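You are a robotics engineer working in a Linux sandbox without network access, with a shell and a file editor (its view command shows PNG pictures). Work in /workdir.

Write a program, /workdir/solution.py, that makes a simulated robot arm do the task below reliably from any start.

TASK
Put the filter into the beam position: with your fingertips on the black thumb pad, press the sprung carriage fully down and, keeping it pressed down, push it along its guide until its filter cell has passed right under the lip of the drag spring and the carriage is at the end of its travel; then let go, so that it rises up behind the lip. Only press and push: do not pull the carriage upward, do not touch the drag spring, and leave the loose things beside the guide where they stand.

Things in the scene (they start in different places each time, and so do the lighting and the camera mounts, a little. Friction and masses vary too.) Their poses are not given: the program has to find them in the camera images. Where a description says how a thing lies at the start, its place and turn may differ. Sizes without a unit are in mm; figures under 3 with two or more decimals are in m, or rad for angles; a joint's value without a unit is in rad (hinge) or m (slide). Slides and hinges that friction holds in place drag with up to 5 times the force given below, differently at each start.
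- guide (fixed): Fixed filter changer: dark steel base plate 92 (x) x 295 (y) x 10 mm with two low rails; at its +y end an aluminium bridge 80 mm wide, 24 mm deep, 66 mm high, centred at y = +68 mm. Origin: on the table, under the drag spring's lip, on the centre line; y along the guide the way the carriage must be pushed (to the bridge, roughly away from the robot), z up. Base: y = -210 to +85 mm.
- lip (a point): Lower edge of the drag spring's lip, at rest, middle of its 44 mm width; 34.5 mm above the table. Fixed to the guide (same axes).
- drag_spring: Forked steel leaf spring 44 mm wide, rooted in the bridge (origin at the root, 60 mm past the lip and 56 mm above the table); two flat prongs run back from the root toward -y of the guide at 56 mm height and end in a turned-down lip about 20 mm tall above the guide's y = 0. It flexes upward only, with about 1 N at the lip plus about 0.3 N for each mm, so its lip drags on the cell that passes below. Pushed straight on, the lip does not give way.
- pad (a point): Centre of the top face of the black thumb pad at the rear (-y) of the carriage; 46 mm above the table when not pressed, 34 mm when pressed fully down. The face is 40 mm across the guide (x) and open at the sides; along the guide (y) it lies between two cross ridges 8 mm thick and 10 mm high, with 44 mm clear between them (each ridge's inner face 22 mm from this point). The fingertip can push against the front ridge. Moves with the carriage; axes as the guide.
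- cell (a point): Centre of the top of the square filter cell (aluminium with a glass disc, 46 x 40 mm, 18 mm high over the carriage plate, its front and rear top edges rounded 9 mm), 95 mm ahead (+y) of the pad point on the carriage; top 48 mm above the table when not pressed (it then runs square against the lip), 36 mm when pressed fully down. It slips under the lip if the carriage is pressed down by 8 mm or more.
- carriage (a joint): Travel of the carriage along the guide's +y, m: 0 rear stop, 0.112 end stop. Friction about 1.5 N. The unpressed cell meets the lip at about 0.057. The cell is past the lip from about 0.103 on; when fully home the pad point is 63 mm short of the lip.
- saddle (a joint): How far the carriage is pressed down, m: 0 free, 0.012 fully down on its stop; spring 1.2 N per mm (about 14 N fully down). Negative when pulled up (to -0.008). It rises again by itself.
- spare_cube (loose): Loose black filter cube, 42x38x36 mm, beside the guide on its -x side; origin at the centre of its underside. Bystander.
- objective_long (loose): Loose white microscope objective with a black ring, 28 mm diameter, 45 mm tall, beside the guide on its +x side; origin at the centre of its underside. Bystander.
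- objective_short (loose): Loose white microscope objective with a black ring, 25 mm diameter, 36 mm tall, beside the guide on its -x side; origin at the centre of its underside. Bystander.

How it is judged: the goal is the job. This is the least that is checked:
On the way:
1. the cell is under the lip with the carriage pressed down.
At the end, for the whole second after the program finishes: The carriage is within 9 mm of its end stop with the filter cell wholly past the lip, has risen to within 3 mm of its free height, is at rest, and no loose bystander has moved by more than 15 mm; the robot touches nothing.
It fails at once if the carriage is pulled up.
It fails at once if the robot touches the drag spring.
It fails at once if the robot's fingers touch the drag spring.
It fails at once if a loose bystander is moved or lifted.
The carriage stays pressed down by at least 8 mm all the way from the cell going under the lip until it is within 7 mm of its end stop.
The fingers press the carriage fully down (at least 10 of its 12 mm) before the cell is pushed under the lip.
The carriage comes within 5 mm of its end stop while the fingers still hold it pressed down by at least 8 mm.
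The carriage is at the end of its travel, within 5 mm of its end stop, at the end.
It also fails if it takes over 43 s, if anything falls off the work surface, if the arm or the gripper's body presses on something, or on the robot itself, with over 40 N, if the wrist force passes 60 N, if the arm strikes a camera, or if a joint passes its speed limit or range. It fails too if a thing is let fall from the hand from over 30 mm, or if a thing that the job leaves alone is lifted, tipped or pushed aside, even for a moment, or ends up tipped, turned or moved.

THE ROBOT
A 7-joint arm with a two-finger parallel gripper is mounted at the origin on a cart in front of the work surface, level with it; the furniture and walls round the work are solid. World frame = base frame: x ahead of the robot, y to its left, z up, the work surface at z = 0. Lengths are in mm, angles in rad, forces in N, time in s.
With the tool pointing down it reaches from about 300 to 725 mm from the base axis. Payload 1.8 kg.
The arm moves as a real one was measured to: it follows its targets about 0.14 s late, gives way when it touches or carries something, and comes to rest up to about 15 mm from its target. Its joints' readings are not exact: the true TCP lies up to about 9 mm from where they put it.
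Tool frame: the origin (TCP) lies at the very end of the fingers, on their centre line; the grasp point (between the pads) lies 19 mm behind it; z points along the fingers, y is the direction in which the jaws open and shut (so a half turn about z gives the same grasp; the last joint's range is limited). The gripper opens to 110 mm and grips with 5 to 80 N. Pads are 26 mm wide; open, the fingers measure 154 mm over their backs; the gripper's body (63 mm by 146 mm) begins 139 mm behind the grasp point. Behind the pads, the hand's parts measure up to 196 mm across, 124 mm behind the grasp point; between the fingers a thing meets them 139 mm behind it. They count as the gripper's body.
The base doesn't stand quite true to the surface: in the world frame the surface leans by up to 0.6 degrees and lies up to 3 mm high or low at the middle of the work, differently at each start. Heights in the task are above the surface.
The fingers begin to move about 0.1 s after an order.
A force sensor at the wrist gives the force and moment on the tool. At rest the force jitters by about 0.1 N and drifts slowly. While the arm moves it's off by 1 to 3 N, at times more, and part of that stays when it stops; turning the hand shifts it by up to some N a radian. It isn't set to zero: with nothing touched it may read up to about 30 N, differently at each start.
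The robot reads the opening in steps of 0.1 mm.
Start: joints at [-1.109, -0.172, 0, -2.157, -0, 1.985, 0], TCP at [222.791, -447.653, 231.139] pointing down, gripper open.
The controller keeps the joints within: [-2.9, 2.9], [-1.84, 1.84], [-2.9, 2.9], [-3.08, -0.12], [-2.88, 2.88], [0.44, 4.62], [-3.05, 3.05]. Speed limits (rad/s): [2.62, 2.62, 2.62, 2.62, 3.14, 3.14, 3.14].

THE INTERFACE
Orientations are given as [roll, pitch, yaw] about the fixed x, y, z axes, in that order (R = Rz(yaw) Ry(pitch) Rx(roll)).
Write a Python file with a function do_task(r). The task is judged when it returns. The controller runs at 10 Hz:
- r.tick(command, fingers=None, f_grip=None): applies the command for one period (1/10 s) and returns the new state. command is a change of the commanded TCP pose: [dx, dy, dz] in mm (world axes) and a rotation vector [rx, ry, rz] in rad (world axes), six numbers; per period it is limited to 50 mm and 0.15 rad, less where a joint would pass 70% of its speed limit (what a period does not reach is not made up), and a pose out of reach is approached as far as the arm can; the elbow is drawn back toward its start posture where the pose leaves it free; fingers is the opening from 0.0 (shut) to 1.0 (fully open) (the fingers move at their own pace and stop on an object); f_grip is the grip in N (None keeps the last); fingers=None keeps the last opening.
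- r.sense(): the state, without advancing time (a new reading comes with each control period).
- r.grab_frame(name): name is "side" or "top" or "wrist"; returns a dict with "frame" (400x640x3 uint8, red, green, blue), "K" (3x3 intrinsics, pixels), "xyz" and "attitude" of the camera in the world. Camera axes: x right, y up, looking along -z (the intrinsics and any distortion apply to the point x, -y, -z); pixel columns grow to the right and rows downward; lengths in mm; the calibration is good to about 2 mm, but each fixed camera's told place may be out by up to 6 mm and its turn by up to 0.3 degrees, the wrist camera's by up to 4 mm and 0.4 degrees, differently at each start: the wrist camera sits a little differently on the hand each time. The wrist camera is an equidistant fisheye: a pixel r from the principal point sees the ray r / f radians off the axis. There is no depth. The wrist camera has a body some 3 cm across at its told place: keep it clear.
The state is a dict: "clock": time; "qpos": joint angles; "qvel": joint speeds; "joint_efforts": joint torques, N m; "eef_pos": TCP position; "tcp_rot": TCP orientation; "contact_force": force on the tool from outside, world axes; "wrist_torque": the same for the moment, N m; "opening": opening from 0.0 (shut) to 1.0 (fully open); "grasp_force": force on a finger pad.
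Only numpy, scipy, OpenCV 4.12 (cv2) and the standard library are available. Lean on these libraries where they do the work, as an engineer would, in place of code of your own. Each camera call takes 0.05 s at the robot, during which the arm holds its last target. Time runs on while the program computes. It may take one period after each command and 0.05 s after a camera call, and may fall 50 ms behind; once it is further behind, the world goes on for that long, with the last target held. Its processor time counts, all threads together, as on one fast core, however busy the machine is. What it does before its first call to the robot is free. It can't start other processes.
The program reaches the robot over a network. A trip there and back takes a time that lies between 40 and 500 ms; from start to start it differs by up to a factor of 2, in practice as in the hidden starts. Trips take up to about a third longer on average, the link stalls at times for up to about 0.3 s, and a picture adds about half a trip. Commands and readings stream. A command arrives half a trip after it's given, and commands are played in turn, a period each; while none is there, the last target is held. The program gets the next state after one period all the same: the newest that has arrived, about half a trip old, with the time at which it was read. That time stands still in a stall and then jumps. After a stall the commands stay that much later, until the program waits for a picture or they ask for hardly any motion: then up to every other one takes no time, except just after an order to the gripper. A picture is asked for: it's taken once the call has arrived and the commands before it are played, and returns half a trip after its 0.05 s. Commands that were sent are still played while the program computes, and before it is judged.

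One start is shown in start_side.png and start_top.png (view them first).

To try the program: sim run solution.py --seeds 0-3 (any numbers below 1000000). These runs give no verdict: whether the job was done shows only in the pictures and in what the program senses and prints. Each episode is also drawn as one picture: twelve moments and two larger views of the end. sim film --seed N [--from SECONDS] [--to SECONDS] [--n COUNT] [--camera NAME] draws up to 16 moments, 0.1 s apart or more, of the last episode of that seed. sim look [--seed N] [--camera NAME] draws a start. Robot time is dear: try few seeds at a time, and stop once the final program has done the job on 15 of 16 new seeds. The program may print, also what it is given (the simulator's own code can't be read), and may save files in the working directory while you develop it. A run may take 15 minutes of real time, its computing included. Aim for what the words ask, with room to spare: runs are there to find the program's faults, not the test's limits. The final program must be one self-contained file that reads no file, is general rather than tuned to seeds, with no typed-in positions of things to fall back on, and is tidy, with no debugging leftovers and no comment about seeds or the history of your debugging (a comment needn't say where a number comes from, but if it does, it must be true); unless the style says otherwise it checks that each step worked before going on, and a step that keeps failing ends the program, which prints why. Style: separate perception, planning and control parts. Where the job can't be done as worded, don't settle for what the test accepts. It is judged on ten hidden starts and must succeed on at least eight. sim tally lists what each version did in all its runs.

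View /workdir/start_side.png

View /workdir/start_top.png

```bash
cd /workdir; ls -la; sim --help; nproc; python3 -V
```

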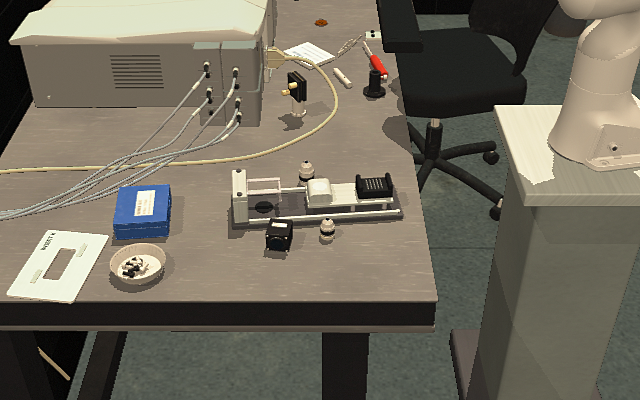

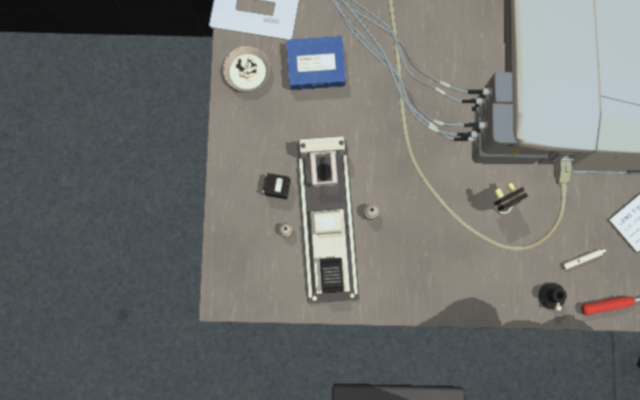

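```text
total 612
drwxr-xr-x  3 agent agent   4096 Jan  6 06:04 .
drwxr-xr-x 23 root  root    4096 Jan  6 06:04 ..
drwxr-xr-x  2 agent agent   4096 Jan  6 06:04 pics
-rw-r--r--  1 agent agent 363889 Jan  1  1970 start_side.png
-rw-r--r--  1 agent agent 248125 Jan  1  1970 start_top.png
usage: sim [-h] {run,look,film,tally} ...

positional arguments:
  {run,look,film,tally}

options:
  -h, --help            show this help message and exit
4
Python 3.13.15
```

```bash
cd /workdir; sim run --help; sim look --help; sim film --help; cat > cap.py <<'E'
import numpy as np, pickle, time
def do_task(r):
    s=r.sense(); print(s)
    d={n:r.grab_frame(n) for n in ("top","side","wrist")}
    for n,f in d.items(): print(n,{k:v for k,v in f.items() if k!="frame"})
    pickle.dump((s,d),open("cap_%d.pkl"%(time.time_ns()%10**10),"wb"))
E
sim run cap.py --seeds 0-5; ls . pics
```

```text
usage: sim run [-h] [--seeds SEEDS] [--film] program

positional arguments:
  program

options:
  -h, --help     show this help message and exit
  --seeds SEEDS
  --film
usage: sim look [-h] [--seed SEED] [--camera CAMERA]

options:
  -h, --help       show this help message and exit
  --seed SEED
  --camera CAMERA
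usage: sim film [-h] [--seed SEED] [--from START] [--to STOP] [--n N]
                [--camera CAMERA]

options:
  -h, --help       show this help message and exit
  --seed SEED
  --from START
  --to STOP
  --n N
  --camera CAMERA
seed 0: ran (1.97 s)
  peaks (forces smoothed over 0.04 s; joint_speed as a share of its limit): {'wrist_N': 0.04, 'joint_speed': 0.0}
  printed:
    {'clock': 0.0, 'qpos': array([-1.10900445e+00, -1.72355743e-01,  2.35905313e-05, -2.15711582e+00,
            8.99318557e-08,  1.98514034e+00,  8.24826971e-06]), 'qvel': array([-0.00373691, -0.00140749, -0.00336201, -0.00012252,  0.00173951,
            0.00549523,  0.0001159 ]), 'joint_efforts': array([-6.61007449e-02, -2.68041915e+01, -2.22827706e-01,  2.51145610e+01,
            7.22225052e-01,  2.64641720e+00, -2.18894687e-02]), 'eef_pos': array([ 222.77085814, -447.59121802,  231.27133754]), 'tcp_rot': array([ 3.14158869e+00, -3.80262735e-04, -1.10898949e+00]), 'contact_force': array([ 2.40748389,  4.57538373, -7.66046312]), 'wrist_torque': array([ 0.13851314, -0.01220716,  0.03487878]), 'grasp_force': 0.0, 'opening': 1.0004343891402716}
    top {'K': array([[750.62703608,   0.        , 331.16618129],
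           [  0.        , 750.62703608, 198.89598817],
           [  0.        ,   0.        ,   1.        ]]), 'xyz': array([ 377.82480856,  221.3370995 , 1368.7308281 ]), 'attitude': array([ 0.14166624,  0.00348312, -1.56816359])}
    side {'K': array([[782.73687887,   0.        , 310.34614906],
           [  0.        , 782.73687887, 188.55491144],
           [  0.        ,   0.        ,   1.        ]]), 'xyz': array([ 501.57462657, 1268.052272  ,  853.80849803]), 'attitude': array([ 0.93723589,  0.01035564, -3.10976682])}
    wrist {'K': array([[309.70691629,   0.        , 318.47957806],
           [  0.        , 309.70691629, 200.19079217],
           [  0.        ,   0.        ,   1.        ]]), 'xyz': array([ 280.08753247, -514.33468989,  452.56796728]), 'attitude': array([-2.55544059e-01, -1.27242107e-03, -2.67975749e+00])}
seed 1: ran (1.82 s)
  peaks (forces smoothed over 0.04 s; joint_speed as a share of its limit): {'wrist_N': 0.05, 'joint_speed': 0.0}
  printed:
    {'clock': 0.0, 'qpos': array([-1.10899902e+00, -1.72351673e-01,  1.08990027e-05, -2.15712160e+00,
            1.37507755e-06,  1.98515392e+00, -2.28282307e-06]), 'qvel': array([-0.00326571, -0.00034241,  0.00407876,  0.00257219,  0.00248552,
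            0.00247532,  0.00127792]), 'joint_efforts': array([ 2.05719203e-01, -2.68547809e+01,  9.59253059e-02,  2.51067353e+01,
            7.42445527e-01,  2.64222547e+00, -2.22104884e-02]), 'eef_pos': array([ 222.76903543, -447.59418728,  231.26776659]), 'tcp_rot': array([ 3.14159204e+00, -3.83992889e-04, -1.10898656e+00]), 'contact_force': array([ 0.66703927, -4.39877974, -1.9763505 ]), 'wrist_torque': array([ 0.0115198 , -0.00380312,  0.00040105]), 'grasp_force': 0.0, 'opening': 1.0004343891402716}
    top {'K': array([[750.62703608,   0.        , 331.16618129],
           [  0.        , 750.62703608, 198.89598817],
           [  0.        ,   0.        ,   1.        ]]), 'xyz': array([ 388.64231076,  219.01046494, 1362.73574707]), 'attitude': array([ 0.10906289, -0.00511796, -1.58994801])}
    side {'K': array([[782.73687887,   0.        , 310.34614906],
           [  0.        , 782.73687887, 188.55491144],
           [  0.        ,   0.        ,   1.        ]]), 'xyz': array([ 526.20274498, 1278.25595659,  867.96243756]), 'attitude': array([ 9.28540771e-01, -2.04104158e-03, -3.12608853e+00])}
    wrist {'K': array([[309.70691629,   0.        , 318.47957806],
           [  0.        , 309.70691629, 200.19079217],
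           [  0.        ,   0.        ,   1.        ]]), 'xyz': array([ 280.084893  , -514.33582333,  452.57093667]), 'attitude': array([-2.55544258e-01, -1.27161198e-03, -2.67976252e+00])}
seed 2: ran (1.85 s, 0.06 s of it while the program computed)
  peaks (forces smoothed over 0.04 s; joint_speed as a share of its limit): {'wrist_N': 0.05, 'joint_speed': 0.0}
  printed:
    {'clock': 0.0, 'qpos': array([-1.10899189e+00, -1.72350219e-01,  2.36229816e-05, -2.15711617e+00,
           -4.37978345e-06,  1.98515898e+00,  1.33061850e-06]), 'qvel': array([ 0.00228118,  0.0015265 ,  0.00211247, -0.0027957 ,  0.00170335,
            0.00063198,  0.00034601]), 'joint_efforts': array([-1.30223381e-01, -2.67925981e+01, -3.02082683e-01,  2.51167508e+01,
            7.19514089e-01,  2.64783665e+00, -2.64637015e-02]), 'eef_pos': array([ 222.77793489, -447.59415493,  231.27005618]), 'tcp_rot': array([ 3.14158459e+00, -3.93033702e-04, -1.10896818e+00]), 'contact_force': array([-0.18046446, -1.64584344, -6.58383124]), 'wrist_torque': array([ 0.05016381, -0.09220962,  0.02071964]), 'grasp_force': 0.0, 'opening': 1.0004343891402716}
    top {'K': array([[750.62703608,   0.        , 331.16618129],
           [  0.        , 750.62703608, 198.89598817],
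           [  0.        ,   0.        ,   1.        ]]), 'xyz': array([ 361.19057099,  201.09689937, 1389.36599779]), 'attitude': array([ 0.13933006,  0.01382773, -1.59998656])}
    side {'K': array([[782.73687887,   0.        , 310.34614906],
           [  0.        , 782.73687887, 188.55491144],
           [  0.        ,   0.        ,   1.        ]]), 'xyz': array([ 522.56416552, 1266.71342079,  870.21009406]), 'attitude': array([ 0.91688541,  0.02219545, -3.11436124])}
    wrist {'K': array([[309.70691629,   0.        , 318.47957806],
           [  0.        , 309.70691629, 200.19079217],
           [  0.        ,   0.        ,   1.        ]]), 'xyz': array([ 280.09405641, -514.32825814,  452.57093648]), 'attitude': array([-2.55544424e-01, -1.27306759e-03, -2.67975347e+00])}
seed 3: ran (1.95 s)
  peaks (forces smoothed over 0.04 s; joint_speed as a share of its limit): {'wrist_N': 0.06, 'joint_speed': 0.0}
  printed:
    {'clock': 0.0, 'qpos': array([-1.10899705e+00, -1.72355929e-01,  3.22497203e-05, -2.15711857e+00,
            8.44457830e-06,  1.98514900e+00,  2.93268711e-06]), 'qvel': array([ 0.00032525,  0.00173404, -0.00082441, -0.00270334, -0.0001885 ,
           -0.0021168 ,  0.00027281]), 'joint_efforts': array([-2.72338117e-01, -2.70028005e+01, -4.70043696e-01,  2.50643571e+01,
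            7.07527011e-01,  2.62790757e+00, -2.02041050e-02]), 'eef_pos': array([ 222.78080135, -447.5883447 ,  231.27089284]), 'tcp_rot': array([-3.14159045e+00, -3.86353346e-04, -1.10897160e+00]), 'contact_force': array([2.17083522, 0.01998729, 0.2588173 ]), 'wrist_torque': array([-0.00345267, -0.0307904 ,  0.01356267]), 'grasp_force': 0.0, 'opening': 1.0004343891402716}
    top {'K': array([[750.62703608,   0.        , 331.16618129],
           [  0.        , 750.62703608, 198.89598817],
           [  0.        ,   0.        ,   1.        ]]), 'xyz': array([ 365.15555448,  206.33169397, 1381.08404344]), 'attitude': array([ 0.13448908,  0.00720212, -1.58316539])}
    side {'K': array([[782.73687887,   0.        , 310.34614906],
           [  0.        , 782.73687887, 188.55491144],
           [  0.        ,   0.        ,   1.        ]]), 'xyz': array([ 492.50546776, 1267.79492345,  860.3454471 ]), 'attitude': array([ 0.91736979, -0.01139187, -3.0729814 ])}
    wrist {'K': array([[309.70691629,   0.        , 318.47957806],
           [  0.        , 309.70691629, 200.19079217],
           [  0.        ,   0.        ,   1.        ]]), 'xyz': array([ 280.09804281, -514.32658381,  452.57109797]), 'attitude': array([-2.55544272e-01, -1.27559499e-03, -2.67973972e+00])}
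seed 4: ran (1.74 s)
  peaks (forces smoothed over 0.04 s; joint_speed as a share of its limit): {'wrist_N': 0.05, 'joint_speed': 0.0}
  printed:
    {'clock': 0.0, 'qpos': array([-1.10899780e+00, -1.72352972e-01,  1.22408030e-05, -2.15711386e+00,
            2.53875075e-06,  1.98514985e+00, -8.72704342e-06]), 'qvel': array([-0.00104854, -0.00130842, -0.00182134,  0.00090652,  0.00129871,
           -0.00107278,  0.00020394]), 'joint_efforts': array([  0.16411494, -26.92591711,   0.04094727,  25.08852019,
             0.73423935,   2.63993739,  -0.02771812]), 'eef_pos': array([ 222.77134981, -447.59529398,  231.27171995]), 'tcp_rot': array([-3.14159243e+00, -3.88962086e-04, -1.10897804e+00]), 'contact_force': array([-5.43528604, -0.48071882, -1.62907706]), 'wrist_torque': array([-0.01729791,  0.14304337,  0.04324643]), 'grasp_force': 0.0, 'opening': 1.0004343891402716}
    top {'K': array([[750.62703608,   0.        , 331.16618129],
           [  0.        , 750.62703608, 198.89598817],
           [  0.        ,   0.        ,   1.        ]]), 'xyz': array([ 387.54126197,  218.87011099, 1362.02927508]), 'attitude': array([ 0.13811096, -0.00626264, -1.60346891])}
    side {'K': array([[782.73687887,   0.        , 310.34614906],
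           [  0.        , 782.73687887, 188.55491144],
           [  0.        ,   0.        ,   1.        ]]), 'xyz': array([ 513.14245374, 1280.58591567,  870.34248649]), 'attitude': array([ 0.9406597 , -0.0287513 , -3.07360885])}
    wrist {'K': array([[309.70691629,   0.        , 318.47957806],
           [  0.        , 309.70691629, 200.19079217],
           [  0.        ,   0.        ,   1.        ]]), 'xyz': array([ 280.08287369, -514.33751091,  452.57174316]), 'attitude': array([-2.55544407e-01, -1.27156853e-03, -2.67976300e+00])}
seed 5: ran (1.96 s)
  peaks (forces smoothed over 0.04 s; joint_speed as a share of its limit): {'wrist_N': 0.09, 'joint_speed': 0.0}
  printed:
    {'clock': 0.0, 'qpos': array([-1.10899676e+00, -1.72354422e-01,  1.90133146e-05, -2.15712441e+00,
            3.46651491e-06,  1.98514567e+00, -1.03056970e-05]), 'qvel': array([-0.00183488, -0.00311397,  0.00096823, -0.00024162,  0.00151841,
           -0.00450754, -0.00200738]), 'joint_efforts': array([-1.00809169e-01, -2.67280651e+01, -2.67352544e-01,  2.51259966e+01,
            7.19147061e-01,  2.65397001e+00, -2.01980695e-02]), 'eef_pos': array([ 222.77233986, -447.58830657,  231.26708742]), 'tcp_rot': array([ 3.14159256e+00, -3.75684636e-04, -1.10896912e+00]), 'contact_force': array([ 1.02544863, -5.37372561, -1.05851943]), 'wrist_torque': array([-0.36759607, -0.04098946, -0.13749657]), 'grasp_force': 0.0, 'opening': 1.0004343891402716}
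    top {'K': array([[750.62703608,   0.        , 331.16618129],
           [  0.        , 750.62703608, 198.89598817],
           [  0.        ,   0.        ,   1.        ]]), 'xyz': array([ 354.23227295,  204.73195113, 1387.23700967]), 'attitude': array([ 0.1491141 ,  0.0073536 , -1.59052833])}
    side {'K': array([[782.73687887,   0.        , 310.34614906],
           [  0.        , 782.73687887, 188.55491144],
           [  0.        ,   0.        ,   1.        ]]), 'xyz': array([ 530.12473479, 1260.21089856,  862.48869537]), 'attitude': array([ 0.90983209,  0.01723786, -3.13879359])}
    wrist {'K': array([[309.70691629,   0.        , 318.47957806],
           [  0.        , 309.70691629, 200.19079217],
           [  0.        ,   0.        ,   1.        ]]), 'xyz': array([ 280.09347027, -514.32890799,  452.56909775]), 'attitude': array([-2.55544114e-01, -1.27285853e-03, -2.67975522e+00])}
6 run
.:
cap.py
cap_1690688913.pkl
cap_1839090102.pkl
cap_2223415849.pkl
cap_2987222183.pkl
cap_8880861786.pkl
cap_9769701844.pkl
pics
start_side.png
start_top.png

pics:
```

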